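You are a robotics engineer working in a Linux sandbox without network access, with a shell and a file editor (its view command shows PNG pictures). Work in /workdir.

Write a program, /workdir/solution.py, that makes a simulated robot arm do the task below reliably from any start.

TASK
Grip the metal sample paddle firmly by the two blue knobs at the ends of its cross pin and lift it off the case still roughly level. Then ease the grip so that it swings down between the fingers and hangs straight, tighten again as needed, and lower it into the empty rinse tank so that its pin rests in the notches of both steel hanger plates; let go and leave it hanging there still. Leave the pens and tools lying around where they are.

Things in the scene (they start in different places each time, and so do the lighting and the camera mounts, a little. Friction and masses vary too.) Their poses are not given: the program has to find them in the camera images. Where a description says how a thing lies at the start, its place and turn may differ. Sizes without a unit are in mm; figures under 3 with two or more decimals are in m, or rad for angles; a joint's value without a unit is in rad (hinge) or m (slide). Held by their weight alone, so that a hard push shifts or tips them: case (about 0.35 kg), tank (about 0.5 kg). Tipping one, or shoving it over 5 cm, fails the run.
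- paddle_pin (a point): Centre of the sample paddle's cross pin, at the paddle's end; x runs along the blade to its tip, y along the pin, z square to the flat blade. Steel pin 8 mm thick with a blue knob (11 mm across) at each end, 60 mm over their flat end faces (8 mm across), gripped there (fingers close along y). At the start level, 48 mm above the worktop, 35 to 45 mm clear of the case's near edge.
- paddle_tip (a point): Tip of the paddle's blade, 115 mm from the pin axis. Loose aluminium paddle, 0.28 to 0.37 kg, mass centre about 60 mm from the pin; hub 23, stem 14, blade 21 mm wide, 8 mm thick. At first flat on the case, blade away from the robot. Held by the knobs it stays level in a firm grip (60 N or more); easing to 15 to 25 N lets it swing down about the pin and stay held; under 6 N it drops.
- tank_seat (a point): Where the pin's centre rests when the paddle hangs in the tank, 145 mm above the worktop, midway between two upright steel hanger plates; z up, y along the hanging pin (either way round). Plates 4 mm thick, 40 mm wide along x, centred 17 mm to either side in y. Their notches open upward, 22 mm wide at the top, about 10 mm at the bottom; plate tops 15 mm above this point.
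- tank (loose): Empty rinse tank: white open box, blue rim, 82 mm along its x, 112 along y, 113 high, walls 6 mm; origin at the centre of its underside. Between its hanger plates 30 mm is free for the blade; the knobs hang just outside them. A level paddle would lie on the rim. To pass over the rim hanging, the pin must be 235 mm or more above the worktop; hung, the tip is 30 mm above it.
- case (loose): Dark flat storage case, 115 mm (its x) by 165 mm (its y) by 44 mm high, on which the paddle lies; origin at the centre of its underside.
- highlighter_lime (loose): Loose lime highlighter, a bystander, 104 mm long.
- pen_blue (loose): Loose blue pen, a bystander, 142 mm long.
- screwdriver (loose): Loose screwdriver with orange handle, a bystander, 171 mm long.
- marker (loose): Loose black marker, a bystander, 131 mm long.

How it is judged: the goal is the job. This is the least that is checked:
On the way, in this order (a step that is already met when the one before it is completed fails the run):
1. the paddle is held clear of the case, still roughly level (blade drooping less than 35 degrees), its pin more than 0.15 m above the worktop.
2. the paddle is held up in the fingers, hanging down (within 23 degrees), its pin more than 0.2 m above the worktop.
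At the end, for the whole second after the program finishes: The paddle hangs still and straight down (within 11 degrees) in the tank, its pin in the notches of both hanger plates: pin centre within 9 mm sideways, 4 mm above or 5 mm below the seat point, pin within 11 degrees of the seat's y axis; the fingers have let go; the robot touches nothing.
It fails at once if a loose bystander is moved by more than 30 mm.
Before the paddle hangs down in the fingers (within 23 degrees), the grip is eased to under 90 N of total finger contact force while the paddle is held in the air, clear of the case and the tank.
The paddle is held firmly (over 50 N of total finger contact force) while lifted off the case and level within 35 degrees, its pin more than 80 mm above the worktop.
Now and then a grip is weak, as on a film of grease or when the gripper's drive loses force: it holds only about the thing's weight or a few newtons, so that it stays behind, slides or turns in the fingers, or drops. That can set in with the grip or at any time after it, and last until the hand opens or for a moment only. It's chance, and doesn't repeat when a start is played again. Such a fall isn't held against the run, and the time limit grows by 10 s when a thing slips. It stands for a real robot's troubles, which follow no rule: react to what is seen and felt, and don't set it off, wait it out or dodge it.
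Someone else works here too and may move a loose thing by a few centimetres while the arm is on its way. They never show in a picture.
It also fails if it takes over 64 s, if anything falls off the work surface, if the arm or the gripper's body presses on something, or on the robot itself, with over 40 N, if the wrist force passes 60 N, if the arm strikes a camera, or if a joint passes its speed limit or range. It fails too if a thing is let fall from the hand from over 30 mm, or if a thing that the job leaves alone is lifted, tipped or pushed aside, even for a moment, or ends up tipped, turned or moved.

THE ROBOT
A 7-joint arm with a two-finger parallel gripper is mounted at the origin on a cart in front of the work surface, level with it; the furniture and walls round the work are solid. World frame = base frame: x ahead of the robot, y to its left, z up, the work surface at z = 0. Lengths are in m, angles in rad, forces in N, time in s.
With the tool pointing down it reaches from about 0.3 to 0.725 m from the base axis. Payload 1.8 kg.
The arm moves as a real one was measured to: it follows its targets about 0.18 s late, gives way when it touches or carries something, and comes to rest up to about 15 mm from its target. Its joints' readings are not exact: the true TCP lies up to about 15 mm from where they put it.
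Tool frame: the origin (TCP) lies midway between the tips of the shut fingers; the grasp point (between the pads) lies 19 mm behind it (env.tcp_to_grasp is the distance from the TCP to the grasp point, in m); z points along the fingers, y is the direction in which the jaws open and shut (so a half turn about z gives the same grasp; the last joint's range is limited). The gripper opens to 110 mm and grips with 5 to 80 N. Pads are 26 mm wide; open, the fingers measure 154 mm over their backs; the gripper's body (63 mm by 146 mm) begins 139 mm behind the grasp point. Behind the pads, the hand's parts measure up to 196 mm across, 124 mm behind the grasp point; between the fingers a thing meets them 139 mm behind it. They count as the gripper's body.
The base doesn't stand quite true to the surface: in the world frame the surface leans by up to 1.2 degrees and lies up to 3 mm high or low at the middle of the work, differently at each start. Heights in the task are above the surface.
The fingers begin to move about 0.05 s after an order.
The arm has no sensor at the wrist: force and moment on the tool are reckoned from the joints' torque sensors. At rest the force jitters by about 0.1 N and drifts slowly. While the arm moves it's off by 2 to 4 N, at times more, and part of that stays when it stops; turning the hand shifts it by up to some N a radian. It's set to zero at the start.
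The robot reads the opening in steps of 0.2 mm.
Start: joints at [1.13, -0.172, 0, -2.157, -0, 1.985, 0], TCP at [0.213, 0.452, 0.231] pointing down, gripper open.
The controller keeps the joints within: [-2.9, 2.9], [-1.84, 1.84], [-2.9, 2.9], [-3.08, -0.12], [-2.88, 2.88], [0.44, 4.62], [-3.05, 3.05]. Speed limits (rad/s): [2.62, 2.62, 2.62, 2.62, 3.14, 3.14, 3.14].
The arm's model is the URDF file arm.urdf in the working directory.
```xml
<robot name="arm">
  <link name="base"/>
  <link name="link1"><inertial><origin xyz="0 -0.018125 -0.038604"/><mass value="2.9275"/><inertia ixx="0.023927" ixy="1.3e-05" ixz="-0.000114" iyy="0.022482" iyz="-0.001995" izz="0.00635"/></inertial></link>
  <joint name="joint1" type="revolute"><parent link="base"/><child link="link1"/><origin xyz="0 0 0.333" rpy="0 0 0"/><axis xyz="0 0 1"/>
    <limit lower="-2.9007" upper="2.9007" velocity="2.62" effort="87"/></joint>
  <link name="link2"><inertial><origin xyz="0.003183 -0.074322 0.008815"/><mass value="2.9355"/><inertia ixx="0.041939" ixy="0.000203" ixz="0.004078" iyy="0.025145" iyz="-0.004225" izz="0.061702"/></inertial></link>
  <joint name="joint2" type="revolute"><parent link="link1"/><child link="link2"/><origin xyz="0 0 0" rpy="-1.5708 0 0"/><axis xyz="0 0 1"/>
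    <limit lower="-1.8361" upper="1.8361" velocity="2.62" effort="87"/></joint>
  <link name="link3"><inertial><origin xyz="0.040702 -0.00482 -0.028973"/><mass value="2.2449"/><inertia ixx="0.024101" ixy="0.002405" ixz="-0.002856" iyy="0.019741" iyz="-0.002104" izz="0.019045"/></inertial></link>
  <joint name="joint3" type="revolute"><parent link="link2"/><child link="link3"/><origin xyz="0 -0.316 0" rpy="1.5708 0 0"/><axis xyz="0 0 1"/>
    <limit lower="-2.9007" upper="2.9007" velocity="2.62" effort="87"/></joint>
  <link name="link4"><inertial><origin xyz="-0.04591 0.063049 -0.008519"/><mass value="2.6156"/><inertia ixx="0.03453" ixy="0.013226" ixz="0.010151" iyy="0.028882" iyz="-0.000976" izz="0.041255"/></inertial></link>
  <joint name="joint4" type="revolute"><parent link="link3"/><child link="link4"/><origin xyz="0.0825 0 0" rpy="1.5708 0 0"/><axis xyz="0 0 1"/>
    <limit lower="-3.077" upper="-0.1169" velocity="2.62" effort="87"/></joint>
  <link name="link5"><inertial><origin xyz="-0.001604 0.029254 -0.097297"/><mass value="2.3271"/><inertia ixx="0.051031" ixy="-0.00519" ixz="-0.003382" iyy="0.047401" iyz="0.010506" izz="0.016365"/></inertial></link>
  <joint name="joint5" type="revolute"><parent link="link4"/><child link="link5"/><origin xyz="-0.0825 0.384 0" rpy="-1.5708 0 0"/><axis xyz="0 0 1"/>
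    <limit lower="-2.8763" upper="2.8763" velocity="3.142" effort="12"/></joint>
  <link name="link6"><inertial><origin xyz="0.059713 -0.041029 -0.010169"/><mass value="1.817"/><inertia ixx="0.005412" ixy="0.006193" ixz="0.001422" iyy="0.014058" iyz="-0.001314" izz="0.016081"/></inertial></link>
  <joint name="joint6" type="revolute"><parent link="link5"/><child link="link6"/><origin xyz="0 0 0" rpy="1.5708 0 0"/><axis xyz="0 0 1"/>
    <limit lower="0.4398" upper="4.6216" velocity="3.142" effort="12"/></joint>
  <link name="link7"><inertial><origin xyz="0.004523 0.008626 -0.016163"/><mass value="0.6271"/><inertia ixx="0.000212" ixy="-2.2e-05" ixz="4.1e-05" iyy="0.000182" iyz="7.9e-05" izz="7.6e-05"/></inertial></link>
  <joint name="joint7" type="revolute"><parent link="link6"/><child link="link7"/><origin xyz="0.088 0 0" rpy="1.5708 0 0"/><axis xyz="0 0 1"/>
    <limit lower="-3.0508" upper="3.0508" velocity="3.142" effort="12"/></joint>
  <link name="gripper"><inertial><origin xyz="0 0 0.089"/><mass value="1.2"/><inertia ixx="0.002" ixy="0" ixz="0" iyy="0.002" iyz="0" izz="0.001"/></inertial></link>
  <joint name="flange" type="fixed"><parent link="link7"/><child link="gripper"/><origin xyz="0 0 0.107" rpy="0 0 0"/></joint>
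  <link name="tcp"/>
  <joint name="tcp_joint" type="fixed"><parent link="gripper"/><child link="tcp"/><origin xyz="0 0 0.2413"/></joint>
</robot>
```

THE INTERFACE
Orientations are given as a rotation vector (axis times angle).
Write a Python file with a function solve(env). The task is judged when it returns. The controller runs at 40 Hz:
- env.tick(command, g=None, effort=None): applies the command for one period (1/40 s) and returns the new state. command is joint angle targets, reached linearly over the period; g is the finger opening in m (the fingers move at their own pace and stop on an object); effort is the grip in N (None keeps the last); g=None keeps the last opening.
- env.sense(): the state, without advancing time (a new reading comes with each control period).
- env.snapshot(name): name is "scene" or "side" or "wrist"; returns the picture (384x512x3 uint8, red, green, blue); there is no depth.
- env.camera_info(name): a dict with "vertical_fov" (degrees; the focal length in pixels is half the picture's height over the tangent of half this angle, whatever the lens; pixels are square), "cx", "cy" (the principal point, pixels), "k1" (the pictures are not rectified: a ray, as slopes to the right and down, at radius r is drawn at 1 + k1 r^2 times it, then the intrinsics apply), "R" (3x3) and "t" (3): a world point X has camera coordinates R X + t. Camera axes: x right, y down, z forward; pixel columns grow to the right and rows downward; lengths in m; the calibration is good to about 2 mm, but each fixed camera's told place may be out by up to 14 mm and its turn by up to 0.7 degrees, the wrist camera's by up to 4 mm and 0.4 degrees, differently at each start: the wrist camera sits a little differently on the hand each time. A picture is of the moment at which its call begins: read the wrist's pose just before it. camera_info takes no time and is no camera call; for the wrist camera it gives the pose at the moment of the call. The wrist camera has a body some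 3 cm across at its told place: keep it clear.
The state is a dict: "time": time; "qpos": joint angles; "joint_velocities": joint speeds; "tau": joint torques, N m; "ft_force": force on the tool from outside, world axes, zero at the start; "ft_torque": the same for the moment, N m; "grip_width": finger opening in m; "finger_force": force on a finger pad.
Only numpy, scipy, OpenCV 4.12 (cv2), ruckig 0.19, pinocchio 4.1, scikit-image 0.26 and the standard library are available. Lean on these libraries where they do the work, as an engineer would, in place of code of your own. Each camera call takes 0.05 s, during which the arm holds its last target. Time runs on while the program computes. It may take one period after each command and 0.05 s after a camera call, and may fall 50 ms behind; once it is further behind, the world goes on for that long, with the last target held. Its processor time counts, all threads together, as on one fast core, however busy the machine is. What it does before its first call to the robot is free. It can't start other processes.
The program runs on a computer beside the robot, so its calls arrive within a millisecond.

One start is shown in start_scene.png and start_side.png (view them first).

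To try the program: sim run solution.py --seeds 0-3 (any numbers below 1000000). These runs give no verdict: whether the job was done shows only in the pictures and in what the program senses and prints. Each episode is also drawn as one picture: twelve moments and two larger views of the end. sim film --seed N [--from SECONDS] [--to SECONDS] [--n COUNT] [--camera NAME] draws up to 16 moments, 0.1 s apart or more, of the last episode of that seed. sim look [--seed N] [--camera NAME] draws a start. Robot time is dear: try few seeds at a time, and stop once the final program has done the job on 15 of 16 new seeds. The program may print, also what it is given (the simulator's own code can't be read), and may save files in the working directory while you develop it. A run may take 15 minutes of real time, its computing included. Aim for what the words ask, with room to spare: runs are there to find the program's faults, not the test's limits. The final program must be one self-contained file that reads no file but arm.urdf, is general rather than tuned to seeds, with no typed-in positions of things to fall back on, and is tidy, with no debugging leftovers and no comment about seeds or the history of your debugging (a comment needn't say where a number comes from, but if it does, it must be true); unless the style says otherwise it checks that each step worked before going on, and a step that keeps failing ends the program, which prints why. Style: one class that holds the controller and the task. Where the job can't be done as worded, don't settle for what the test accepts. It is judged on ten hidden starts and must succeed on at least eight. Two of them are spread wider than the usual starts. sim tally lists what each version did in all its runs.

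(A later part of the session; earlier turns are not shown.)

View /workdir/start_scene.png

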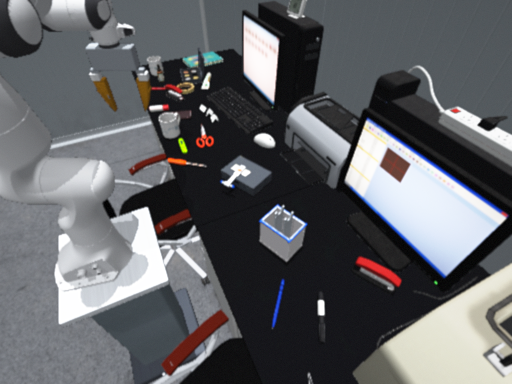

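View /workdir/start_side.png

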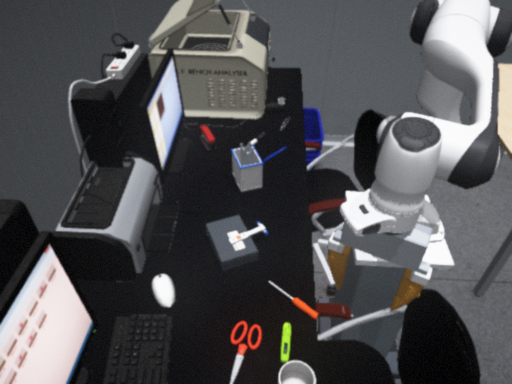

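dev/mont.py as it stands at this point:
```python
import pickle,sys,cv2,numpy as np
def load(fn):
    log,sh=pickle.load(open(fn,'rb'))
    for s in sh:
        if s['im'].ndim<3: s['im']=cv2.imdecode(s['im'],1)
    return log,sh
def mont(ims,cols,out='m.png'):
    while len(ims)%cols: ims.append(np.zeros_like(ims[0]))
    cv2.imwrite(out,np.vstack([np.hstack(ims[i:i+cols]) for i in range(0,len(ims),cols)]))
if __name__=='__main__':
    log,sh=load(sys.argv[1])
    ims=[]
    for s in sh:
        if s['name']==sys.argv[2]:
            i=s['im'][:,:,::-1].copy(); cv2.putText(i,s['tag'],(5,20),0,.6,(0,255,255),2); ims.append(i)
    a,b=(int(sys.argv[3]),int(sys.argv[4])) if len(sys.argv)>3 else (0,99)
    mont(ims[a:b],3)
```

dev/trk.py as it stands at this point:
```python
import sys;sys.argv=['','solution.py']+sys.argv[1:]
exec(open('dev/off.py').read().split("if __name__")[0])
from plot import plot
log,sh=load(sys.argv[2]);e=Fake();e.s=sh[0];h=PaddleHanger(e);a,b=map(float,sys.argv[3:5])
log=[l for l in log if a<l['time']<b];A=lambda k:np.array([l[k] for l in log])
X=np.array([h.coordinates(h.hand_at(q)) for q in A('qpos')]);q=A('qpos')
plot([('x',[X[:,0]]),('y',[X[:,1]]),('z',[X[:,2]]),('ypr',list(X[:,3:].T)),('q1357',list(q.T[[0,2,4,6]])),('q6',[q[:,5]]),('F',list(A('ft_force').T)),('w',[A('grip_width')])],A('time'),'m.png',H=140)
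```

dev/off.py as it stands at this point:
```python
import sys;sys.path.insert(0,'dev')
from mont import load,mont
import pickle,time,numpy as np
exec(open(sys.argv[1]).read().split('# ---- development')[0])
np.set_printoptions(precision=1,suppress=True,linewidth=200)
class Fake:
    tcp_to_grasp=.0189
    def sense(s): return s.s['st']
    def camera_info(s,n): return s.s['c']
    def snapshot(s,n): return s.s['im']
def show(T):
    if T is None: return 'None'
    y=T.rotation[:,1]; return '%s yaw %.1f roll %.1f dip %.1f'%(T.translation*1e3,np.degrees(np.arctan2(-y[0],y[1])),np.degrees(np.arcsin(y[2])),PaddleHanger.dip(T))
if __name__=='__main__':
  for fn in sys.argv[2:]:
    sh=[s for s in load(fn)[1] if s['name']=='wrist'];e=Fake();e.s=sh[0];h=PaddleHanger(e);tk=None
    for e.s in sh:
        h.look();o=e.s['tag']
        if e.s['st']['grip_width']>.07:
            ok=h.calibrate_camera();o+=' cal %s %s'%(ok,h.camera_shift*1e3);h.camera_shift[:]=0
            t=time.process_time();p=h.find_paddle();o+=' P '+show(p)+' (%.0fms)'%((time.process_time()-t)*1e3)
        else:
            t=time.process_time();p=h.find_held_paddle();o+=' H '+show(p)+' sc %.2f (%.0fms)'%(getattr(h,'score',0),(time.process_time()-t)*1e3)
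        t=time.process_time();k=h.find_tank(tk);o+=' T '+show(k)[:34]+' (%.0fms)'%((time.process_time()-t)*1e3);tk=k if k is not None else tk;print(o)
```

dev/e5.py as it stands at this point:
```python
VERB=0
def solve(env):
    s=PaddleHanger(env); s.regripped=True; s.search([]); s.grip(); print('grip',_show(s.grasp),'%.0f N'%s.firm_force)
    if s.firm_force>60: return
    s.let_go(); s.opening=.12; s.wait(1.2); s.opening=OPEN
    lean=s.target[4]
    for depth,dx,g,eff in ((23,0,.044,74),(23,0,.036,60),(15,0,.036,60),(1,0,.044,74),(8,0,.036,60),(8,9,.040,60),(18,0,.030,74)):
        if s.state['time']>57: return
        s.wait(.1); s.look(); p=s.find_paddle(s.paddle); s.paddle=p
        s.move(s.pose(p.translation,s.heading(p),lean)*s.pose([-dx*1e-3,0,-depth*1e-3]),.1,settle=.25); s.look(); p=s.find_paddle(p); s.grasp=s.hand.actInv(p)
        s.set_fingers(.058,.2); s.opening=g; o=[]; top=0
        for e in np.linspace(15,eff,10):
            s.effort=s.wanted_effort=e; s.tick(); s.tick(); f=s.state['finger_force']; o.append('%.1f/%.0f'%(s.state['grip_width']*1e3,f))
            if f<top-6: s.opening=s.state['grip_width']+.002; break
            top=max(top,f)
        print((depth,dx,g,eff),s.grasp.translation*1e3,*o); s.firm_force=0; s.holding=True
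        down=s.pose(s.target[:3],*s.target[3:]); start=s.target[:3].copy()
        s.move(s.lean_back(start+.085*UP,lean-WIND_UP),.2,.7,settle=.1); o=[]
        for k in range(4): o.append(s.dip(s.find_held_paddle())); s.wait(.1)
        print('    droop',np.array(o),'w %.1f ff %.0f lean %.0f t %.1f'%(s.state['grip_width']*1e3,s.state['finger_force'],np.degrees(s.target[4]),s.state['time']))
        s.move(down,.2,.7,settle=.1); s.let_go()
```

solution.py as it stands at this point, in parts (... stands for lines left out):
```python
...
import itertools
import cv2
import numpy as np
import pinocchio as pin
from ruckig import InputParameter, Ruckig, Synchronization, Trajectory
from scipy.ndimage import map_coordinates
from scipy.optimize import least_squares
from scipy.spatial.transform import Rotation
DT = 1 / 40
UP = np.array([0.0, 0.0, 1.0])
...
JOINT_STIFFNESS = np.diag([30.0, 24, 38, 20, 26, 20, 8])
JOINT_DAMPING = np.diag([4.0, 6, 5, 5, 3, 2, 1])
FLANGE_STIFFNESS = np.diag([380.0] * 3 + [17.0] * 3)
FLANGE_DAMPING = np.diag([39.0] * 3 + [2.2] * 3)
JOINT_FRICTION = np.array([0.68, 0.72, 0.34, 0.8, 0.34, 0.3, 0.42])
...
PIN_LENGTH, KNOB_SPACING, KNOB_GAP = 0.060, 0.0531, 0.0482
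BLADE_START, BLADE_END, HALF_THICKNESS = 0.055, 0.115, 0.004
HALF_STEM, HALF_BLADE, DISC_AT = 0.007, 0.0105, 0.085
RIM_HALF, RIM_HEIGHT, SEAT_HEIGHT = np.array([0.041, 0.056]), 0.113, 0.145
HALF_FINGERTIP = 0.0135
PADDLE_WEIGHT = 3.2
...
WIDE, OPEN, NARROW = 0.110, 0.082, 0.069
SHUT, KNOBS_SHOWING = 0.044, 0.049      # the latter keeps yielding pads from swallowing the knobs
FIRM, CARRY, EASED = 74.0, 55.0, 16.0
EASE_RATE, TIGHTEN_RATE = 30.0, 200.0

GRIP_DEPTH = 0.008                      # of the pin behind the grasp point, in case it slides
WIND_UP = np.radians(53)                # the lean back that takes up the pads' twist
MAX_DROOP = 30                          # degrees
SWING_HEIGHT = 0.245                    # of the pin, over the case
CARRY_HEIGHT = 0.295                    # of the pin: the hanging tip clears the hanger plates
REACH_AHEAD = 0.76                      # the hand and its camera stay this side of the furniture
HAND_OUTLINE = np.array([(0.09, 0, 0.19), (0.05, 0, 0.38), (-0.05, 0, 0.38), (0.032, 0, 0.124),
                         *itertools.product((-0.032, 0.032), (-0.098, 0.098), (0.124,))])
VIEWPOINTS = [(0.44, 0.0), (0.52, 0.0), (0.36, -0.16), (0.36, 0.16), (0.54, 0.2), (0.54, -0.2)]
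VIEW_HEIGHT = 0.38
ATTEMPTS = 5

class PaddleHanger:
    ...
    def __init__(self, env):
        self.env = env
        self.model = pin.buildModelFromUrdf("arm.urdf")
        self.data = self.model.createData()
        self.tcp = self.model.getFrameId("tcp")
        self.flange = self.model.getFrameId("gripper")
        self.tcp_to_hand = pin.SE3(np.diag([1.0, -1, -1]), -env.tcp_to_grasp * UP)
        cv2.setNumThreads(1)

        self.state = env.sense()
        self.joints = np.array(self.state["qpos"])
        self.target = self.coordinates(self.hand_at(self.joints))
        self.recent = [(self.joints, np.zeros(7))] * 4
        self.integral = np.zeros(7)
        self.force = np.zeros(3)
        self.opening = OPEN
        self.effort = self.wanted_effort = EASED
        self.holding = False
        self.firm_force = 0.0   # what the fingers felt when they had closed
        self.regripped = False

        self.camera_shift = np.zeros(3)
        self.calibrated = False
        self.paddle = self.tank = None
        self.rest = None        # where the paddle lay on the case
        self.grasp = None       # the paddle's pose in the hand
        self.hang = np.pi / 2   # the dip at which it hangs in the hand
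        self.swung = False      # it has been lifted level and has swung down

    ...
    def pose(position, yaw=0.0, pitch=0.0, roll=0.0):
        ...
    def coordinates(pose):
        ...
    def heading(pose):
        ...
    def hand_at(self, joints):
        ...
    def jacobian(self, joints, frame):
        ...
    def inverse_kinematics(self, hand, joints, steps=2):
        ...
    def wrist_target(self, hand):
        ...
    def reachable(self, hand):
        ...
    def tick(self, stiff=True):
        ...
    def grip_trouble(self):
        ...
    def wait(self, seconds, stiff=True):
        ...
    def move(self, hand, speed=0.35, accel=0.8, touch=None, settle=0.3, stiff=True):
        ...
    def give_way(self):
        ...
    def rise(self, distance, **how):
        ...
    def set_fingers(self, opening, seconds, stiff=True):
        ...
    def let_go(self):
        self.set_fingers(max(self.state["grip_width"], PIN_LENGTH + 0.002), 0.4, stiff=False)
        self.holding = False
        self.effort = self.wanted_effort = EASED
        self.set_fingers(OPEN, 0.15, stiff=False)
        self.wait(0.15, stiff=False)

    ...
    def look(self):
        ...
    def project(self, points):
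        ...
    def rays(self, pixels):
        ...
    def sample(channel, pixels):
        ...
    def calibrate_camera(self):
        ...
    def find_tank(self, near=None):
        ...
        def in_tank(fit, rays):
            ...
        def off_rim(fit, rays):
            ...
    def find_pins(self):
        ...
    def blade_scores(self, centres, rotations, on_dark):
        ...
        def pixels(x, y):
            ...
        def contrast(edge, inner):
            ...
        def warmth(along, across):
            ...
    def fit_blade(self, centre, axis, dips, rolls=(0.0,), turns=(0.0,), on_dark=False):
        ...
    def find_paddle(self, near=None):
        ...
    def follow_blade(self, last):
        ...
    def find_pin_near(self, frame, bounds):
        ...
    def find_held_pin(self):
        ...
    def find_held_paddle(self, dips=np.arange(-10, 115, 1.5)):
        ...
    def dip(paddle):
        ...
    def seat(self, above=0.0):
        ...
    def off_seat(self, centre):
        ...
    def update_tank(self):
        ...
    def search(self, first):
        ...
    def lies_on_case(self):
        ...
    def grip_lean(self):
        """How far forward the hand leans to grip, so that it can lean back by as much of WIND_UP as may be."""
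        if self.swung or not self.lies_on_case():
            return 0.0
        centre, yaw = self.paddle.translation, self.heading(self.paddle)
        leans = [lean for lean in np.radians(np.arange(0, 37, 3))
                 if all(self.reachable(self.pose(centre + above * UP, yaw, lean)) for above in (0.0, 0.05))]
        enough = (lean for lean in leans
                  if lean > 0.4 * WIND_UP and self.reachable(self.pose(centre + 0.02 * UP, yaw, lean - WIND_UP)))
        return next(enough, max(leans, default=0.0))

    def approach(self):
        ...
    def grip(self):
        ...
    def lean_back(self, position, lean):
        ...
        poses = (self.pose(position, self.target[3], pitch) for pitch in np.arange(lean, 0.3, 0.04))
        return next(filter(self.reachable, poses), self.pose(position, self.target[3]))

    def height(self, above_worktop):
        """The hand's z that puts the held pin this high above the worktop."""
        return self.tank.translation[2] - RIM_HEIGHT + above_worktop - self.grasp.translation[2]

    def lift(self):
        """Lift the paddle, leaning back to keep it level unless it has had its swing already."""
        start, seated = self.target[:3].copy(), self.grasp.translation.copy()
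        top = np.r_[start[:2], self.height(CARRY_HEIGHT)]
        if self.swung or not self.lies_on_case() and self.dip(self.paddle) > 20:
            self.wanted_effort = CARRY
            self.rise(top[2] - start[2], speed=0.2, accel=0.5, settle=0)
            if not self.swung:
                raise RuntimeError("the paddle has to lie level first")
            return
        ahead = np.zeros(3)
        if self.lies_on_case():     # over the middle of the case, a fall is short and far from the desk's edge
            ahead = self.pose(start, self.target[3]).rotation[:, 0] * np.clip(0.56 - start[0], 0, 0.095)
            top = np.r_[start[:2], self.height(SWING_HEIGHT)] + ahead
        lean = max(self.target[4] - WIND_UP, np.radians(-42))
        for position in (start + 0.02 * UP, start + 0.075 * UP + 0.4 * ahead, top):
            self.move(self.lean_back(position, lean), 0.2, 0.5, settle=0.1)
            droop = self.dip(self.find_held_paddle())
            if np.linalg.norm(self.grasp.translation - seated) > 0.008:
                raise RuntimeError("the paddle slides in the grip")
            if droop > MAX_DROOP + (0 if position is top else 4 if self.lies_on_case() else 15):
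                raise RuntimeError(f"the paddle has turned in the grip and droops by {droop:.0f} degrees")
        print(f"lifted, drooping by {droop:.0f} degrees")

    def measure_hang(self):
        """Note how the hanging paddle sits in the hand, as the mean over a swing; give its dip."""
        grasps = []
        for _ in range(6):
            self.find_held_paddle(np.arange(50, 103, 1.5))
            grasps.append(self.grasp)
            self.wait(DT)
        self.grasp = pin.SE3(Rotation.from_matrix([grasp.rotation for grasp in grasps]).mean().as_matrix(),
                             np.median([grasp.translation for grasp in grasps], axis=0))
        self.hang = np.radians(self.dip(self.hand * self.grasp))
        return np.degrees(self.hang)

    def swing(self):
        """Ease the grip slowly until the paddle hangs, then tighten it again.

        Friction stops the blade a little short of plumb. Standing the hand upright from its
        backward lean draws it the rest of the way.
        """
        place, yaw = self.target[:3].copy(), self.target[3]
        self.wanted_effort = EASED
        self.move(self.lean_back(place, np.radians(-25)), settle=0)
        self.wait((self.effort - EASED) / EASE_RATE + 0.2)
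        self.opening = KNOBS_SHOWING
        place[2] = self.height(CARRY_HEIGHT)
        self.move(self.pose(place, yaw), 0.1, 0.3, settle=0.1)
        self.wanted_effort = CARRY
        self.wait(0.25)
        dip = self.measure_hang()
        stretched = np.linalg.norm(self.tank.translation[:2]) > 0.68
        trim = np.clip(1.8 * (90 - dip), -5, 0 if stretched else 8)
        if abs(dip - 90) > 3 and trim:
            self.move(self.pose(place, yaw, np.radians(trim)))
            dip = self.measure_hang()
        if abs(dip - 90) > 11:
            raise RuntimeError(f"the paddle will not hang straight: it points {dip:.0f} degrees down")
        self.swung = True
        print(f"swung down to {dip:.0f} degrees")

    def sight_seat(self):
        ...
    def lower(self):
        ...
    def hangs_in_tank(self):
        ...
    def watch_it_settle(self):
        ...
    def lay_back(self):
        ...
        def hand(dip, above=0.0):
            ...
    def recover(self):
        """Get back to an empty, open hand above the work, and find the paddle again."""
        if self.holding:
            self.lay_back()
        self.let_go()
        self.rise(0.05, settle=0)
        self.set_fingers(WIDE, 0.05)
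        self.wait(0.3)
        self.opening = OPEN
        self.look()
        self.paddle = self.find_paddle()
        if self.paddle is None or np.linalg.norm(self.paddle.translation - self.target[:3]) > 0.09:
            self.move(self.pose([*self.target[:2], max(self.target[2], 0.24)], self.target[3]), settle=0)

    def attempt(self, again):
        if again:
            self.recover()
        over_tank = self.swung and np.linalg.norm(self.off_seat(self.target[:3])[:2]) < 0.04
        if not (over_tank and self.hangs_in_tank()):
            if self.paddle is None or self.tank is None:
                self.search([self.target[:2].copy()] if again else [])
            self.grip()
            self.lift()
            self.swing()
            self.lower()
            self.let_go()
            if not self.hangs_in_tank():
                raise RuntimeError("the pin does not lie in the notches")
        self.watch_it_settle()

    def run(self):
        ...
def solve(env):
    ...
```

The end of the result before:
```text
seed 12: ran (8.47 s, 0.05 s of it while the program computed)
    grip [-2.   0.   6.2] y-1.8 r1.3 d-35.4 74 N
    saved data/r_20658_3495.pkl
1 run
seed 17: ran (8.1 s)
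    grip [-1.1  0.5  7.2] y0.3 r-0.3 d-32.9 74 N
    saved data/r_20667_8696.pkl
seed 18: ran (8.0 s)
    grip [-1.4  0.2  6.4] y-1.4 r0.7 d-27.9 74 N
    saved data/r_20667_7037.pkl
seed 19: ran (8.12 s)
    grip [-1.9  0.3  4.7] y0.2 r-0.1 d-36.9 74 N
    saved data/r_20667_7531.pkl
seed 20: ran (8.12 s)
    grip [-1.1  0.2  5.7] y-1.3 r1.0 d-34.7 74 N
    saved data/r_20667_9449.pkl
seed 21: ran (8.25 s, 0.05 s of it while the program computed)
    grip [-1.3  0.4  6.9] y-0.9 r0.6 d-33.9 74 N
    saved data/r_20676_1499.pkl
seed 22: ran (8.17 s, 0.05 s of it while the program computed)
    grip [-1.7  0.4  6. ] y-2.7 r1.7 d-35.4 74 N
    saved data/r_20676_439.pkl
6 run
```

```bash
cd /workdir; for r in 23-26 27-30 31-34 35-38; do sim run dev/run.py --seeds $r | grep -v "drawn\|peaks\|printed" | tee /tmp/o; grep -q droop /tmp/o && break; done
```

```text
seed 23: ran (8.16 s, 0.06 s of it while the program computed)
    grip [-1.5  0.   5.6] y-1.2 r0.9 d-34.9 74 N
    saved data/r_20701_2959.pkl
seed 24: ran (8.05 s, 0.05 s of it while the program computed)
    grip [-0.9  0.4  7.8] y0.6 r-0.3 d-22.3 74 N
    saved data/r_20701_6613.pkl
seed 25: ran (8.15 s, 0.05 s of it while the program computed)
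    grip [-2.   0.2  4.9] y-1.3 r1.0 d-35.8 74 N
    saved data/r_20701_5434.pkl
seed 26: ran (8.32 s, 0.05 s of it while the program computed)
    grip [-1.4  0.2  4.8] y-0.3 r0.3 d-33.9 74 N
    saved data/r_20701_3182.pkl
4 run
seed 27: ran (8.3 s, 0.05 s of it while the program computed)
    grip [-1.9  0.5  4.7] y0.5 r-0.4 d-36.5 74 N
    saved data/r_20719_1339.pkl
seed 28: ran (8.17 s)
    grip [-1.9  0.5  6.4] y1.1 r-0.5 d-17.4 74 N
    saved data/r_20719_1585.pkl
seed 29: ran (8.35 s, 0.05 s of it while the program computed)
    grip [-1.9  0.2  5.4] y-1.7 r1.2 d-36.1 74 N
    saved data/r_20719_2342.pkl
seed 30: ran (8.11 s, 0.06 s of it while the program computed)
    grip [-1.9  0.3  5.2] y-2.1 r1.4 d-32.8 74 N
    saved data/r_20719_2254.pkl
4 run
seed 31: ran (8.65 s, 0.05 s of it while the program computed)
    grip [-0.6  0.5  6.3] y-1.7 r1.3 d-38.2 74 N
    saved data/r_20736_895.pkl
seed 32: ran (8.12 s, 0.05 s of it while the program computed)
    grip [-0.9  0.3  5.7] y-0.2 r0.1 d-14.9 74 N
    saved data/r_20736_5165.pkl
seed 33: ran (36.98 s, 0.4 s of it while the program computed)
    grip [-0.9  0.1  4.2] y0.2 r-0.1 d-34.0 37 N
    (23, 0, 0.044, 74) [ 1.   0.4 23.7] 62.3/0 52.1/9 47.1/15 45.3/18 44.7/19 44.5/19 44.5/19 44.5/19 44.5/19 44.5/19
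        droop [49.6 50.  50.7 50.7] w 44.5 ff 19 lean -15 t 13.3
    (23, 0, 0.036, 60) [-1.1 -0.4 24.5] 62.3/0 50.4/14 43.4/25 38.8/23 37.3/25 36.6/25 36.4/25 36.4/25 36.4/25 36.4/25
        droop [49.3 49.6 50.  50. ] w 36.4 ff 24 lean -15 t 20.0
    (15, 0, 0.036, 60) [-4.8  4.3 14.4] 62.3/11 50.4/11 41.2/21 38.2/24 37.1/25 36.6/26 36.4/26 36.4/26 36.4/26 36.4/26
        droop [53.4 53.7 53.8 53.8] w 36.4 ff 27 lean -15 t 26.8
    (1, 0, 0.044, 74) [-1.2  1.3  1.8] 62.3/11 51.9/11 46.9/11 44.9/11 44.3/11 44.0/11 44.0/11 44.0/11 44.0/11 44.0/11
        droop [22.2 96.4 96.4 96.4] w 44.0 ff 6 lean -17 t 33.8
    Traceback (most recent call last):
      File "/workdir/dev/run.py", line 835, in solve
        try: _solve(r)
             ~~~~~~^^^
      File "/workdir/dev/run.py", line 815, in solve
        s.move(down,.2,.7,settle=.1); s.let_go()
        ~~~~~~^^^^^^^^^^^^^^^^^^^^^^
      File "/workdir/dev/run.py", line 215, in move
        raise RuntimeError(trouble)
    RuntimeError: the paddle slipped out of the fingers
    
    saved data/r_20736_9005.pkl
seed 34: ran (8.11 s, 0.06 s of it while the program computed)
    grip [-1.1  0.4  6.9] y-0.1 r0.0 d-34.4 74 N
    saved data/r_20736_4871.pkl
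4 run
```

```bash
cd /workdir; a=$(sim film --seed 14 --from 41.0 --to 42.8 --n 4 --camera scene | sed 's/picture: //'); b=$(sim film --seed 14 --from 7.6 --to 9.4 --n 4 --camera scene| sed 's/picture: //'); python3 - $a $b <<'E'
import sys;sys.path.insert(0,'dev')
from mont import *
ims=[]
for f in sys.argv[1:]:
    im=cv2.imread(f)
    for r in (0,450):
        for c in (0,600): ims.append(cv2.resize(im[r+200:r+320,c+330:c+450],None,fx=3.6,fy=3.6,interpolation=cv2.INTER_CUBIC))
mont(ims,4)
log,sh=load('data/r_20736_9005.pkl')
print(*['%.2f %.1f/%.0f |'%(l['time'],l['grip_width']*1e3,l['finger_force']) for l in log if 6.2<l['time']<7.6])
E
python3 - <<'E'
import sys;sys.argv=['','solution.py']
exec(open('dev/off.py').read().split("if __name__")[0])
log,sh=load('data/r_20444_517.pkl');e=Fake();e.s=sh[0];h=PaddleHanger(e);h.look();h.calibrate_camera()
for e.s in sh:
    if 14.5<e.s['st']['time']<22 and e.s['st']['grip_width']>.049: print(e.s['tag'],e.s['st']['grip_width'],show(h.find_held_paddle()),show(h.grasp))
E
```

View /workdir/m.png

```text
6.22 82.0/0 | 6.25 82.0/0 | 6.28 82.0/0 | 6.30 82.0/0 | 6.38 82.0/0 | 6.40 82.0/0 | 6.42 81.1/0 | 6.45 79.8/0 | 6.47 78.0/0 | 6.50 76.1/0 | 6.53 74.1/0 | 6.55 71.9/0 | 6.58 69.8/0 | 6.60 67.8/0 | 6.62 65.6/0 | 6.65 63.4/0 | 6.67 61.3/0 | 6.70 59.1/1 | 6.72 55.4/33 | 6.75 54.5/36 | 6.78 54.1/41 | 6.80 53.4/46 | 6.83 53.0/51 | 6.85 52.5/56 | 6.88 52.1/61 | 6.90 49.1/27 | 6.92 47.3/32 | 6.95 46.2/35 | 6.97 45.6/36 | 7.00 45.3/37 | 7.03 45.1/37 | 7.05 45.1/37 | 7.08 44.9/37 | 7.10 44.9/37 | 7.17 44.9/37 | 7.20 44.9/37 | 7.22 45.6/31 | 7.25 46.4/28 | 7.28 47.3/24 | 7.30 48.4/21 | 7.33 49.3/18 | 7.35 50.4/16 | 7.38 51.2/14 | 7.40 52.3/12 | 7.42 53.2/10 | 7.45 54.3/8 | 7.47 55.4/7 | 7.50 56.5/5 | 7.53 57.3/3 | 7.55 58.4/1 | 7.58 59.5/1 |
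find_held_paddle 15.1 0.052538 [ 557.1 -259.4  302.3] yaw 26.3 roll -2.2 dip 87.9 [-1.   0.2  5.7] yaw -1.6 roll -2.4 dip 88.1
find_held_paddle 15.2 0.052538 [ 557.1 -259.5  302.3] yaw 26.3 roll -2.2 dip 87.5 [-1.   0.1  5.7] yaw -1.6 roll -2.4 dip 87.7
find_held_paddle 15.2 0.052538 [ 557.  -259.5  302.3] yaw 26.3 roll -2.2 dip 88.2 [-1.   0.2  5.7] yaw -1.6 roll -2.3 dip 88.4
find_held_paddle 15.3 0.052538 [ 556.9 -259.7  302.4] yaw 26.4 roll -2.2 dip 89.0 [-1.   0.1  5.8] yaw -1.6 roll -2.3 dip 89.2
find_held_paddle 15.4 0.052538 [ 556.9 -259.8  302.4] yaw 26.4 roll -2.2 dip 89.0 [-1.   0.2  5.8] yaw -1.6 roll -2.3 dip 89.2
find_held_paddle 15.5 0.052538 [ 556.9 -259.7  302.4] yaw 26.3 roll -2.2 dip 88.2 [-1.   0.2  5.8] yaw -1.6 roll -2.3 dip 88.4
sight_seat 17.6 0.049486 [653.7  66.8 301.5] yaw 8.2 roll -1.4 dip 87.9 [-0.6  0.1  4.7] yaw -3.1 roll -3.6 dip 88.0
sight_seat 19.0 0.049486 [652.9  67.8 233.3] yaw 8.0 roll -1.4 dip 88.2 [-0.5  0.1  4.6] yaw -3.0 roll -3.7 dip 88.3
sight_seat 20.4 0.049486 [651.8  68.7 175.2] yaw 8.2 roll -1.0 dip 87.9 [-0.6  0.1  4.7] yaw -2.9 roll -3.3 dip 88.1
sight_seat 21.9 0.049486 [651.1  68.9 147.2] yaw 8.8 roll -1.4 dip 89.8 [-0.9  0.1  4.8] yaw -2.5 roll -3.7 dip 90.0
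```

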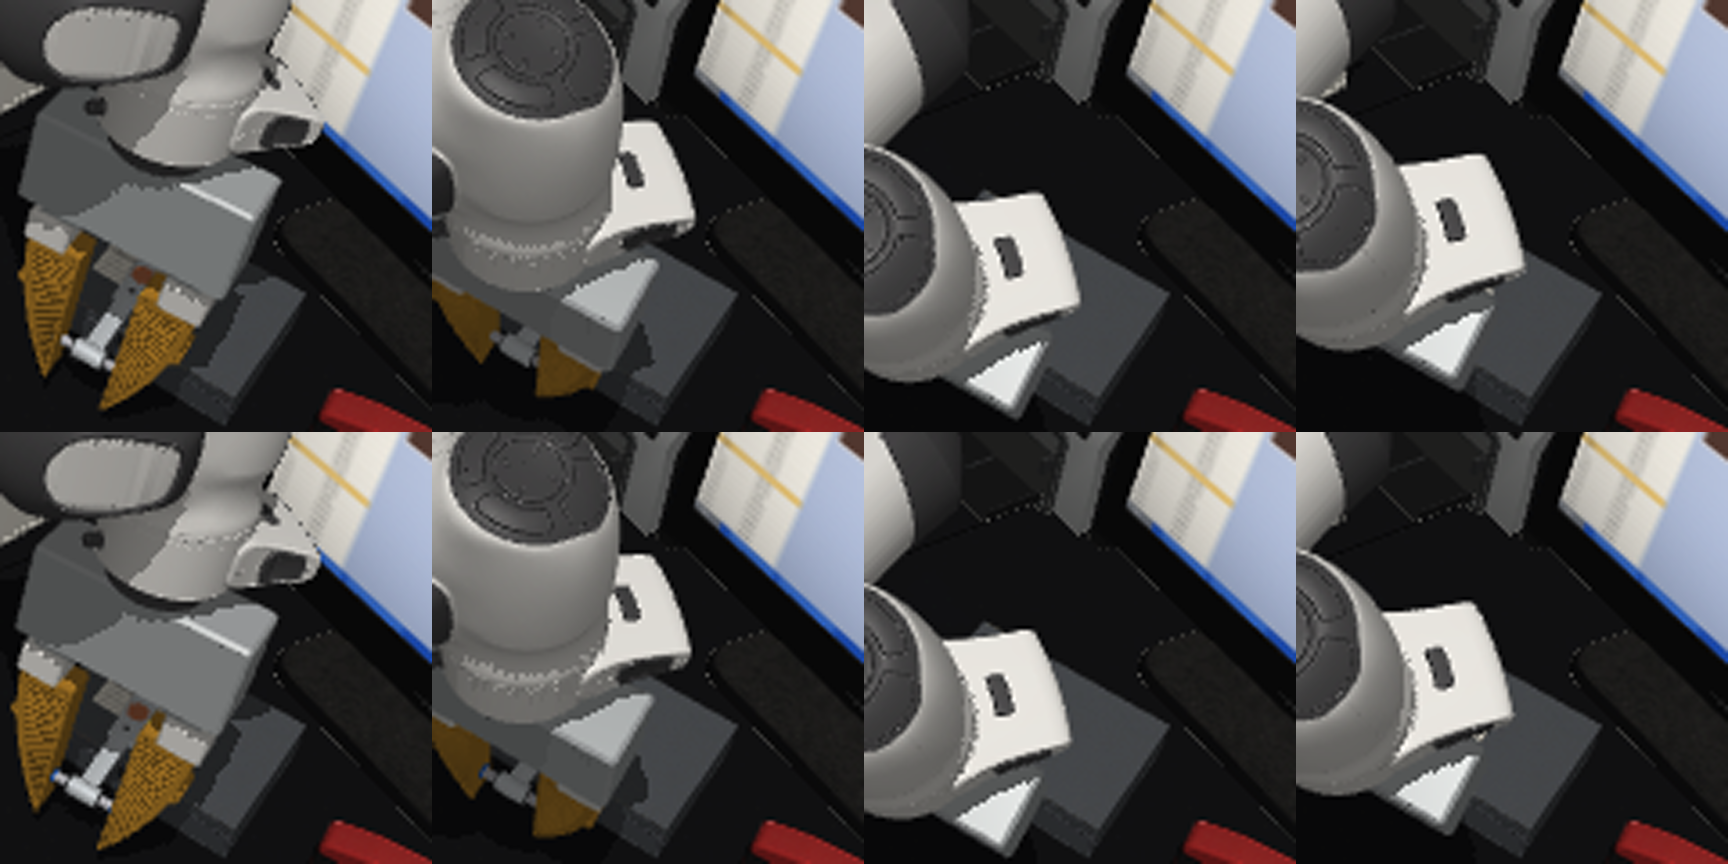

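```bash
cd /workdir; python3 - <<'E'
exec(open('dev/ed.py').read())
rep("        self.swung = False      # it has been lifted level and has swung down\n","        self.lifted = False     # the level lift has been done\n")
rep("        self.swung = True\n","")
rep("if self.swung or not self.lies_on_case():","if self.lifted or not self.lies_on_case():")
rep("over_tank = self.swung and","over_tank = self.lifted and")
rep("SWING_HEIGHT = 0.245                    # of the pin, over the case\nCARRY_HEIGHT = 0.295                    # of the pin: the hanging tip clears the hanger plates\n",
"LEVEL_HEIGHT = 0.185                    # of the pin, where the level lift ends\nSWING_HEIGHT = 0.245                    # where the paddle swings down\nCARRY_HEIGHT = 0.295                    # where the hanging tip clears the hanger plates\n")
cut("    def lift(","    def measure_hang",'''    def lift(self):
        """Lift the paddle, leaning back to keep it level; after a fall that followed that, just raise it."""
        start, seated, on_case = self.target[:3].copy(), self.grasp.translation.copy(), self.lies_on_case()
        if self.lifted or not on_case and self.dip(self.paddle) > 20:
            self.wanted_effort = CARRY
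            self.rise(self.height(CARRY_HEIGHT) - start[2], speed=0.2, accel=0.5, settle=0)
            if not self.lifted:
                raise RuntimeError("the paddle has to lie level first")
            return
        top = np.r_[start[:2], self.height(LEVEL_HEIGHT if on_case else CARRY_HEIGHT)]
        if on_case:     # over the middle of the case, a fall is short and far from the desk's edge
            top += self.rest.rotation[:, 0] * np.clip(0.56 - start[0], 0, 0.08)
        lean = max(self.target[4] - WIND_UP, np.radians(-42))
        for position in (start + 0.02 * UP, top):
            self.move(self.lean_back(position, lean), 0.2, 0.6, settle=0.1)
            droop = self.dip(self.find_held_paddle())
            if np.linalg.norm(self.grasp.translation - seated) > 0.008:
                raise RuntimeError("the paddle slides in the grip")
        if droop > MAX_DROOP:
            raise RuntimeError(f"the paddle has turned in the grip and droops by {droop:.0f} degrees")
        self.lifted = True
        print(f"lifted, drooping by {droop:.0f} degrees")

''')
rep('''        self.wanted_effort = EASED
        self.move(self.lean_back(place, np.radians(-25)), settle=0)
        self.wait((self.effort - EASED) / EASE_RATE + 0.2)
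        self.opening = KNOBS_SHOWING
''','''        place[2] = max(place[2], self.height(SWING_HEIGHT))
        self.wanted_effort = EASED
        self.move(self.lean_back(place, np.radians(-25)), 0.2, 0.6, settle=0)
        self.wait((self.effort - EASED) / EASE_RATE + 0.2)
        self.opening = KNOBS_SHOWING
''')
rep('''        self.let_go()
        self.rise(0.05, settle=0)
''','''        self.holding, self.opening = False, max(self.opening, NARROW)
        self.effort = self.wanted_effort = EASED
        self.wait(0.3, stiff=False)
        self.rise(0.05, settle=0)
''')
rep("self.set_fingers(WIDE, 0.05)\n","self.opening = WIDE\n")
rep("self.set_fingers(max(self.state[\"grip_width\"], PIN_LENGTH + 0.002), 0.4, stiff=False)","self.set_fingers(PIN_LENGTH + 0.002, 0.4, stiff=False)")
save()
E
cat > dev/soft.py <<'E'

# ---- development: study a soft grip, if one happens ----
class _Soft(Exception): pass
_t=PaddleHanger.tick
def _tick(s,stiff=True):
    _t(s,stiff); st=s.state
    if not hasattr(s,'exp') and s.env.phase in('grip','lift','swing','lower') and st['finger_force']>5 and st['grip_width']<.0502 and s.target[2]>(.28 if s.env.phase=='lower' else 0) and st['time']<22:
        s.n=getattr(s,'n',0)+1
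        if s.n>8: s.exp=1; raise _Soft
PaddleHanger.tick=_tick
def _study(s):
    print('SOFT at',s.state['time'],s.env.phase); s.lifted=False; s.regripped=True; s.firm_force=0
    s.recover(); s.approach(); lean=s.target[4]; first=True
    for depth,g in ((6,.0425),(6,.041),(2,.0415),(10,.0415),(6,.039),(6,.036)):
        if s.state['time']>56: return
        s.wait(.1); s.look(); p=s.find_paddle(s.paddle); s.paddle=p
        s.move(s.pose(p.translation,s.heading(p),lean)*s.pose([0,0,-depth*1e-3]),.1,settle=.25); s.look(); p=s.find_paddle(p); s.grasp=s.hand.actInv(p)
        s.effort=s.wanted_effort=73; s.set_fingers(.056,.2); o=[]; top=0
        for s.opening in np.r_[np.linspace(.054,g,12),[g]*4]:
            s.tick(); s.tick(); f=s.state['finger_force']; o.append('%.1f/%.0f'%(s.state['grip_width']*1e3,f))
        print((depth,g),s.grasp.translation*1e3,*o); s.holding=True
        down=s.pose(s.target[:3],*s.target[3:]); start=s.target[:3].copy(); o=[]
        for z in (.02,.05,.085):
            s.move(s.lean_back(start+z*UP,lean-WIND_UP),.2,.7,settle=.05); o.append(s.dip(s.find_held_paddle()))
        print('    droop',np.array(o),'w %.1f ff %.0f lean %.0f t %.1f'%(s.state['grip_width']*1e3,s.state['finger_force'],np.degrees(s.target[4]),s.state['time']))
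        if first:
            first=False; s.move(s.lean_back(start+.14*UP,np.radians(15)),.2,.7,settle=0); o=[s.dip(s.find_held_paddle()) for k in range(6)]; print('    air +15',np.array(o))
            s.move(s.lean_back(start+.14*UP,np.radians(-20)),.2,.7,settle=0); o=[s.dip(s.find_held_paddle()) for k in range(12)]; print('    air',np.degrees(s.target[4]),np.array(o))
            s.recover(); s.approach(); continue
        s.move(down,.2,.7,settle=.1); s.let_go()
_r=PaddleHanger.run
def _run(s):
    s.env.phase=''
    try: _r(s)
    except _Soft: _study(s)
PaddleHanger.run=_run
E
cat solution.py dev/trace.py dev/soft.py dev/rec.py > dev/run.py; sim run dev/run.py --seeds 40-47 | grep -v "calibrate\|drawn\|printed\|search\|approach" | cut -c1-250
```

```text
seed 40: ran (64.54 s, 0.69 s of it while the program computed)
  peaks (forces smoothed over 0.04 s; joint_speed as a share of its limit): {'wrist_N': 10.5, 'joint_speed': 0.49}
     2.0 grip_lean 36
     6.8 grip [-1.5  0.2  5.4] y-1.3 r1.0 d-35.0
     8.6 find_held_paddle droop 0.9 lean -8
     9.9 find_held_paddle droop -6.3 lean -17
    lifted, drooping by -6 degrees
     9.9 lift [-1.5  0.3  5.6] y-0.8 r-0.3 d10.6 lean -17
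    SOFT at 13.625 swing
     14.0 find_held_paddle droop 87.1 lean -0
     19.1 grip_lean 36
    (6, 0.0425) [ 0.1 -0.8  6.1] 60.6/0 56.5/6 54.3/10 53.0/13 51.9/15 50.8/17 49.7/19 48.8/23 47.7/26 46.9/30 45.8/34 44.9/38 44.0/42 43.6/43 43.6/43 43.6/43
     25.6 find_held_paddle droop 9.1 lean -8
     26.4 find_held_paddle droop 25.3 lean -10
     27.1 find_held_paddle droop 46.6 lean -15
        droop [ 9.1 25.3 46.6] w 43.6 ff 43 lean -15 t 27.1
     28.6 find_held_paddle droop 61.3 lean 15
     28.6 find_held_paddle droop 60.9 lean 15
     28.7 find_held_paddle droop 60.5 lean 15
     28.7 find_held_paddle droop 59.8 lean 15
     28.8 find_held_paddle droop 59.8 lean 15
     28.8 find_held_paddle droop 59.8 lean 15
        air +15 [61.3 60.9 60.5 59.8 59.8 59.8]
     30.4 find_held_paddle droop 60.5 lean -20
     30.4 find_held_paddle droop 60.5 lean -20
     30.5 find_held_paddle droop 60.1 lean -20
     30.5 find_held_paddle droop 60.1 lean -20
     30.6 find_held_paddle droop 59.7 lean -20
     30.6 find_held_paddle droop 59.8 lean -20
     30.7 find_held_paddle droop 59.4 lean -20
     30.7 find_held_paddle droop 59.4 lean -20
     30.8 find_held_paddle droop 59.4 lean -20
     30.8 find_held_paddle droop 59.8 lean -20
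     30.9 find_held_paddle droop 59.7 lean -20
     30.9 find_held_paddle droop 60.1 lean -20
        air -20.000000000000007 [60.5 60.5 60.1 60.1 59.7 59.8 59.4 59.4 59.4 59.8 59.7 60.1]
     32.2 find_held_paddle droop 60.9 lean -0
     36.1 grip_lean 36
    (6, 0.041) [-0.  -0.   6.1] 60.6/0 56.5/6 54.3/10 52.8/13 51.4/16 50.4/18 49.3/21 48.2/25 47.1/29 46.0/34 44.9/39 43.8/44 42.7/48 42.3/49 42.3/49 42.1/49
     42.7 find_held_paddle droop 9.5 lean -8
     43.4 find_held_paddle droop 25.2 lean -10
     44.2 find_held_paddle droop 47.0 lean -15
        droop [ 9.5 25.2 47. ] w 42.1 ff 49 lean -15 t 44.2
    (2, 0.0415) [-0.6  0.   1.9] 60.6/0 56.5/6 54.3/10 52.8/13 51.7/16 50.4/18 49.3/21 48.4/24 47.3/28 46.2/33 45.1/37 44.3/42 43.2/47 42.7/47 42.7/47 42.5/47
        droop [ 8.4 24.5 46.7] w 42.5 ff 47 lean -15 t 52.0
    (10, 0.0415) [-1.  -0.  10.6] 60.6/0 56.5/6 54.3/10 52.8/13 51.7/16 50.4/18 49.3/21 48.4/24 47.3/28 46.2/33 45.1/38 44.3/42 42.9/42 42.5/43 42.3/31 42.3/31
        droop [ 9.2 25.3 47. ] w 42.1 ff 31 lean -15 t 59.8
    saved data/r_20925_2819.pkl
seed 41: ran (64.63 s, 0.8 s of it while the program computed)
  peaks (forces smoothed over 0.04 s; joint_speed as a share of its limit): {'wrist_N': 6.51, 'joint_speed': 0.49}
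     2.0 grip_lean 36
     6.8 grip [-1.   0.4  5.6] y0.4 r6.0 d50.7
     8.7 find_held_paddle droop 4.6 lean -8
     10.0 find_held_paddle droop 0.1 lean -17
    lifted, drooping by 0 degrees
     10.0 lift [-1.   0.4  6.5] y-2.0 r-0.5 d16.9 lean -17
    SOFT at 12.775 swing
     13.9 find_held_paddle droop 98.7 lean -0
     18.8 grip_lean 36
    (6, 0.0425) [0.3 0.9 5.9] 60.6/0 56.5/6 54.3/10 53.0/13 51.9/15 50.8/17 49.7/19 48.8/23 47.7/26 46.9/30 45.8/34 44.9/38 44.0/42 43.6/43 43.6/43 43.6/43
     25.4 find_held_paddle droop 9.1 lean -8
     26.1 find_held_paddle droop 23.4 lean -10
     26.9 find_held_paddle droop 46.2 lean -15
        droop [ 9.1 23.4 46.2] w 43.6 ff 43 lean -15 t 26.9
     28.3 find_held_paddle droop 64.2 lean 15
     28.4 find_held_paddle droop 63.9 lean 15
     28.4 find_held_paddle droop 62.4 lean 15
     28.4 find_held_paddle droop 61.6 lean 15
     28.5 find_held_paddle droop 60.5 lean 15
     28.6 find_held_paddle droop 60.9 lean 15
        air +15 [64.2 63.9 62.4 61.6 60.5 60.9]
     30.1 find_held_paddle droop 63.5 lean -20
     30.1 find_held_paddle droop 63.5 lean -20
     30.2 find_held_paddle droop 63.1 lean -20
     30.2 find_held_paddle droop 63.1 lean -20
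     30.3 find_held_paddle droop 62.7 lean -20
     30.4 find_held_paddle droop 62.3 lean -20
     30.4 find_held_paddle droop 62.4 lean -20
     30.4 find_held_paddle droop 62.4 lean -20
     30.5 find_held_paddle droop 62.7 lean -20
     30.6 find_held_paddle droop 62.7 lean -20
     30.6 find_held_paddle droop 62.7 lean -20
     30.6 find_held_paddle droop 62.7 lean -20
        air -20.0 [63.5 63.5 63.1 63.1 62.7 62.3 62.4 62.4 62.7 62.7 62.7 62.7]
     31.9 find_held_paddle droop 63.5 lean -0
     36.2 grip_lean 36
    (6, 0.041) [0.5 0.6 6.7] 60.6/0 56.5/6 54.3/10 52.8/13 51.4/16 50.4/18 49.3/21 48.2/25 47.1/29 46.0/34 44.9/39 43.8/44 42.7/48 42.3/49 42.3/49 42.1/49
     42.7 find_held_paddle droop 8.7 lean -8
     43.5 find_held_paddle droop 27.2 lean -10
     44.2 find_held_paddle droop 48.1 lean -15
        droop [ 8.7 27.2 48.1] w 42.1 ff 48 lean -15 t 44.2
    (2, 0.0415) [-1.3 -0.9  2.6] 60.6/0 56.5/6 54.3/10 52.8/13 51.7/15 50.4/18 49.3/21 48.4/24 47.3/28 46.2/33 45.1/37 44.3/42 43.2/46 42.7/47 42.7/47 42.5/47
        droop [ 7.6 21.1 45.8] w 42.5 ff 47 lean -15 t 52.0
    (10, 0.0415) [-1.6  2.4  9.1] 60.6/0 56.5/6 54.3/10 52.8/13 51.7/15 50.4/18 49.3/21 48.4/24 47.3/28 46.2/33 45.1/37 44.3/42 42.9/42 42.5/43 42.3/31 42.3/31
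        droop [  7.2 108.1  45.5] w 42.1 ff 31 lean -12 t 59.9
    saved data/r_20925_6650.pkl
seed 42: ran (25.58 s, 0.51 s of it while the program computed)
  peaks (forces smoothed over 0.04 s; joint_speed as a share of its limit): {'wrist_N': 5.01, 'joint_speed': 0.49}
     2.0 grip_lean 36
     6.7 grip [-1.   0.4  7. ] y-1.6 r0.8 d-36.9
     8.6 find_held_paddle droop 2.8 lean -6
     9.8 find_held_paddle droop 10.6 lean -17
    lifted, drooping by 11 degrees
     9.8 lift [-1.3  0.7  5.9] y-0.6 r-0.2 d27.5 lean -17
     14.0 measure_hang [-1.1  0.4  5.7] y-1.3 r1.4 d89.1 e55
    swung down to 89 degrees
     16.1 sight_seat [  3.6   2.9 153.2] g [-1.   0.4  6.4] T [ 475.5 -222.2  113.5] y13.0 r F [ 0.2 -1.4 -3.6]
     16.7 sight_seat [  1.1  -0.4 149.7] g [-1.1  0.4  6.3] T [ 475.5 -222.1  113.4] y13.0 r F [ 0.9 -2.8 -5.1]
     18.1 sight_seat [ 0.9 -0.6 84.9] g [-1.1  0.5  6.2] T [ 474.7 -221.6  113. ] y12.9 r F [ 1.3 -1.  -3. ]
     19.5 sight_seat [-0.1 -1.  27.7] g [-1.1  0.4  6.3] T [ 474.9 -220.3  112.8] y13.1 r F [ 1.2 -2.2 -4.8]
     21.0 sight_seat [-0.4 -0.6 -0.2] g [-1.4  0.5  6.1] T [ 474.8 -220.1  113.1] y13.2 r F [ 0.4 -1.5  2.9]
     22.9 hangs_in_tank True [array([-0.3, -0.6,  0.3])]
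    done at 23.8 s: the paddle hangs still in the tank
    saved data/r_20925_309.pkl
seed 43: ran (26.8 s, 0.45 s of it while the program computed)
  peaks (forces smoothed over 0.04 s; joint_speed as a share of its limit): {'wrist_N': 4.63, 'joint_speed': 0.49}
     2.0 grip_lean 36
     6.9 grip [-1.3  0.3  5.5] y-1.5 r5.0 d52.2
     8.8 find_held_paddle droop 0.9 lean -8
     10.1 find_held_paddle droop -2.8 lean -17
    lifted, drooping by -3 degrees
     10.1 lift [-1.4  0.4  5.5] y-2.1 r-0.7 d14.1 lean -17
     14.3 measure_hang [-1.8  0.3  4. ] y-2.7 r-0.4 d86.3 e55
     15.8 measure_hang [-1.8  0.3  4. ] y-2.8 r-0.5 d83.5 e55
    swung down to 90 degrees
     17.9 sight_seat [  0.4   3.8 154.4] g [-1.8  0.4  4.1] T [ 488.7 -128.1  118.6] y-11.4  F [-1.6  0.1 -2.1]
     18.6 sight_seat [  0.4   1.  150.5] g [-1.8  0.4  4.1] T [ 488.2 -128.2  117.5] y-11.5  F [ 0.1 -1.3 -1.1]
     20.1 sight_seat [ 1.3 -0.9 86.6] g [-1.8  0.4  4. ] T [ 487.5 -127.   115.4] y-11.2  F [ 0.1 -1.9 -3.6]
     21.5 sight_seat [ 1.  -0.9 27.5] g [-1.7  0.4  4.1] T [ 486.9 -125.9  115.5] y-11.4  F [-1.4 -2.8 -2.4]
     22.7 sight_seat [ 0.  -0.2  0. ] g [-2.   0.4  4.1] T [ 486.6 -125.3  114.9] y-11.4  F [-0.5  0.2  1.4]
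     24.6 hangs_in_tank True [array([ 0.1, -0.3,  0.6])]
    done at 25.1 s: the paddle hangs still in the tank
    saved data/r_20925_5505.pkl
seed 44: ran (32.37 s, 0.57 s of it while the program computed)
  peaks (forces smoothed over 0.04 s; joint_speed as a share of its limit): {'wrist_N': 11.49, 'joint_speed': 0.49}
     2.0 grip_lean 33
     6.7 grip [-1.2  0.4  5.9] y-2.0 r1.2 d-30.5
     8.4 find_held_paddle droop 3.5 lean -6
     9.8 find_held_paddle droop 11.0 lean -20
    lifted, drooping by 11 degrees
     9.8 lift [-1.2  0.5  6.4] y-1.9 r-0.7 d30.7 lean -20
     14.0 measure_hang [-1.4  0.4  5.9] y-2.8 r-2.2 d87.8 e55
    swung down to 88 degrees
     16.2 sight_seat [  1.4   3.7 155.9] g [-1.1  0.5  6.4] T [ 556.7 -233.   118.4] y-7.7 r F [ 0.3 -4.3 -2.5]
     16.9 sight_seat [  0.7   0.1 149.9] g [-1.   0.6  6. ] T [ 556.3 -233.   117.6] y-7.8 r F [ 0.7 -3.8 -3. ]
     18.4 sight_seat [-0.  -1.6 86.2] g [-0.7  0.4  7. ] T [ 556.8 -232.   117. ] y-7.8 r F [ 2.5 -2.6 -2.6]
     19.8 sight_seat [-0.1 -1.3 27.4] g [-0.7  0.4  7. ] T [ 557.1 -231.1  117.3] y-7.8 r F [ 1.  -2.7 -3. ]
     20.3 sight_seat [-0.7  0.3 10.1] g [-0.7  0.4  7. ] T [ 557.3 -230.9  117.7] y-7.9 r F [-3.7 -2.5  5.2]
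    the pin missed the notches
     21.3 sight_seat [-0.5  0.8 28. ] g [-0.7  0.4  7. ] T [ 557.8 -230.9  117.6] y-9.0 r F [ 2.  -5.7 -2.8]
     22.1 sight_seat [-0.5 -0.  10.5] g [-0.7  0.4  7. ] T [ 557.8 -230.3  116.5] y-9.8 r F [-1.2 -0.1  5.6]
    the pin missed the notches
     23.2 sight_seat [-0.9  0.7 25.5] g [-0.7  0.4  7. ] T [ 558.7 -230.8  117.9] y-10.9  F [ 0.2 -2.7 -3.2]
    the paddle has shifted in the grip
    at 25.2 s: the knobs are not between the fingers
    at 28.9 s: the knobs are not between the fingers
    at 29.4 s: the knobs are not between the fingers
    at 29.9 s: the knobs are not between the fingers
    at 30.5 s: the knobs are not between the fingers
    giving up after 5 attempts
    saved data/r_20965_8312.pkl
seed 45: ran (25.23 s, 0.53 s of it while the program computed)
  peaks (forces smoothed over 0.04 s; joint_speed as a share of its limit): {'wrist_N': 4.8, 'joint_speed': 0.49}
     2.0 grip_lean 27
     6.6 grip [-1.3 -0.1  6. ] y-0.1 r-0.0 d-22.3
     8.3 find_held_paddle droop 6.5 lean -8
     9.6 find_held_paddle droop 12.5 lean -19
    lifted, drooping by 12 degrees
     9.6 lift [-1.5 -0.1  6. ] y-0.4 r-0.2 d31.5 lean -19
     13.8 measure_hang [-1.5 -0.1  5.4] y-0.6 r-0.7 d88.1 e55
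    swung down to 88 degrees
     15.9 sight_seat [  2.7   2.5 153. ] g [-1.4 -0.   5.5] T [ 492.  -243.6  115.2] y4.0 r0 F [-0.9 -2.2 -3. ]
     16.6 sight_seat [  0.5  -0.2 150.9] g [-1.4 -0.   5.4] T [ 491.8 -243.6  114. ] y3.9 r0 F [-1.4 -1.5 -2.6]
     18.1 sight_seat [ 0.1 -1.5 85.1] g [-1.5 -0.   5.5] T [ 491.7 -242.3  113.7] y4.4 r0 F [-0.6 -1.4 -2.5]
     19.4 sight_seat [-0.1 -1.2 27. ] g [-1.5 -0.   5.6] T [ 491.6 -241.5  114.2] y4.2 r0 F [-1.3 -0.7 -1.7]
     20.6 sight_seat [ 0.1 -0.7  0.9] g [-1.7 -0.   5.7] T [ 491.2 -241.   113.7] y3.9 r0 F [-2.6  0.3  2.5]
     22.6 hangs_in_tank True [array([ 0.3, -0.5, -0.2])]
    done at 23.4 s: the paddle hangs still in the tank
    saved data/r_20965_9369.pkl
seed 46: ran (26.46 s, 0.48 s of it while the program computed)
  peaks (forces smoothed over 0.04 s; joint_speed as a share of its limit): {'wrist_N': 4.45, 'joint_speed': 0.49}
     2.0 grip_lean 36
     6.8 grip [-2.2  0.4  4.8] y-1.0 r0.8 d-36.2
     8.6 find_held_paddle droop 2.7 lean -6
     9.9 find_held_paddle droop -9.2 lean -17
    lifted, drooping by -9 degrees
     9.9 lift [-2.2  0.4  4.8] y-0.7 r-0.2 d7.7 lean -17
     14.1 measure_hang [-2.1  0.3  5.1] y-1.1 r-1.2 d87.1 e55
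     15.6 measure_hang [-2.1  0.3  5.1] y-1.2 r-1.1 d84.5 e55
    swung down to 90 degrees
     17.3 sight_seat [  3.7   3.7 156. ] g [-1.6  0.2  5.9] T [ 542.1 -118.4  115.7] y12.4 r F [ 0.2  0.7 -1.5]
     18.0 sight_seat [  0.4  -0.2 150.1] g [-1.7  0.2  5.8] T [ 542.3 -118.3  115.8] y12.2 r F [ 0.4  0.9 -1.3]
     19.5 sight_seat [ 0.9 -0.8 86.3] g [-1.8  0.3  5.7] T [ 541.4 -117.7  114.1] y12.1 r F [ 0.2  0.9 -0.8]
     20.9 sight_seat [ 0.7 -0.8 28.1] g [-1.5  0.1  6.6] T [ 541.1 -117.2  114.3] y12.3 r F [ 1.  -1.1 -1.6]
     22.3 sight_seat [ 0.4 -0.1  0.7] g [-1.8  0.2  6.1] T [ 540.2 -117.1  113.7] y12.2 r F [-0.2  0.7  3. ]
     24.2 hangs_in_tank True [array([0.5, 0. , 0.9])]
    done at 24.7 s: the paddle hangs still in the tank
    saved data/r_20998_251.pkl
seed 47: ran (27.14 s, 0.52 s of it while the program computed)
  peaks (forces smoothed over 0.04 s; joint_speed as a share of its limit): {'wrist_N': 5.11, 'joint_speed': 0.49}
     2.0 grip_lean 36
     7.0 grip [-1.6  0.6  5. ] y-0.6 r0.4 d-35.0
     8.9 find_held_paddle droop 1.3 lean -8
     10.2 find_held_paddle droop 8.0 lean -17
    lifted, drooping by 8 degrees
     10.2 lift [-1.5  0.6  6.3] y-1.0 r-0.3 d24.9 lean -17
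     14.4 measure_hang [-1.6  0.7  4.6] y-1.3 r-1.4 d89.1 e55
    swung down to 89 degrees
     16.8 sight_seat [  1.6   3.8 163.9] g [-1.5  0.8  4.8] T [ 687.4 -145.2  110.9] y16.1 r F [ 1.1  2.5 -3.9]
     17.6 sight_seat [  0.1  -0.6 151.2] g [-1.5  0.8  4.8] T [ 687.4 -144.9  110.6] y15.8 r F [ 0.9  3.4 -3.9]
     19.1 sight_seat [-0.7 -1.6 83.9] g [-1.5  0.8  4.8] T [ 687.6 -143.6  111.9] y16.0 r F [-0.   2.7 -3.7]
     19.6 sight_seat [ 0.5  0.5 85.9] g [-1.5  0.8  4.8] T [ 687.2 -143.7  110.8] y15.9 r F [-1.2  2.7 -5.3]
     21.0 sight_seat [-0.  -1.1 25.9] g [-1.5  0.7  4.8] T [ 687.1 -142.5  112.6] y15.9 r F [ 1.8  1.4 -3.5]
     22.6 sight_seat [-0.3 -0.8  0.8] g [-1.5  0.8  4.9] T [ 687.  -142.1  112.2] y16.2 r F [-1.4  3.4  0.1]
     24.5 hangs_in_tank True [array([-0.2, -1.2,  0.4])]
    done at 25.3 s: the paddle hangs still in the tank
    saved data/r_21006_2062.pkl
8 run
```

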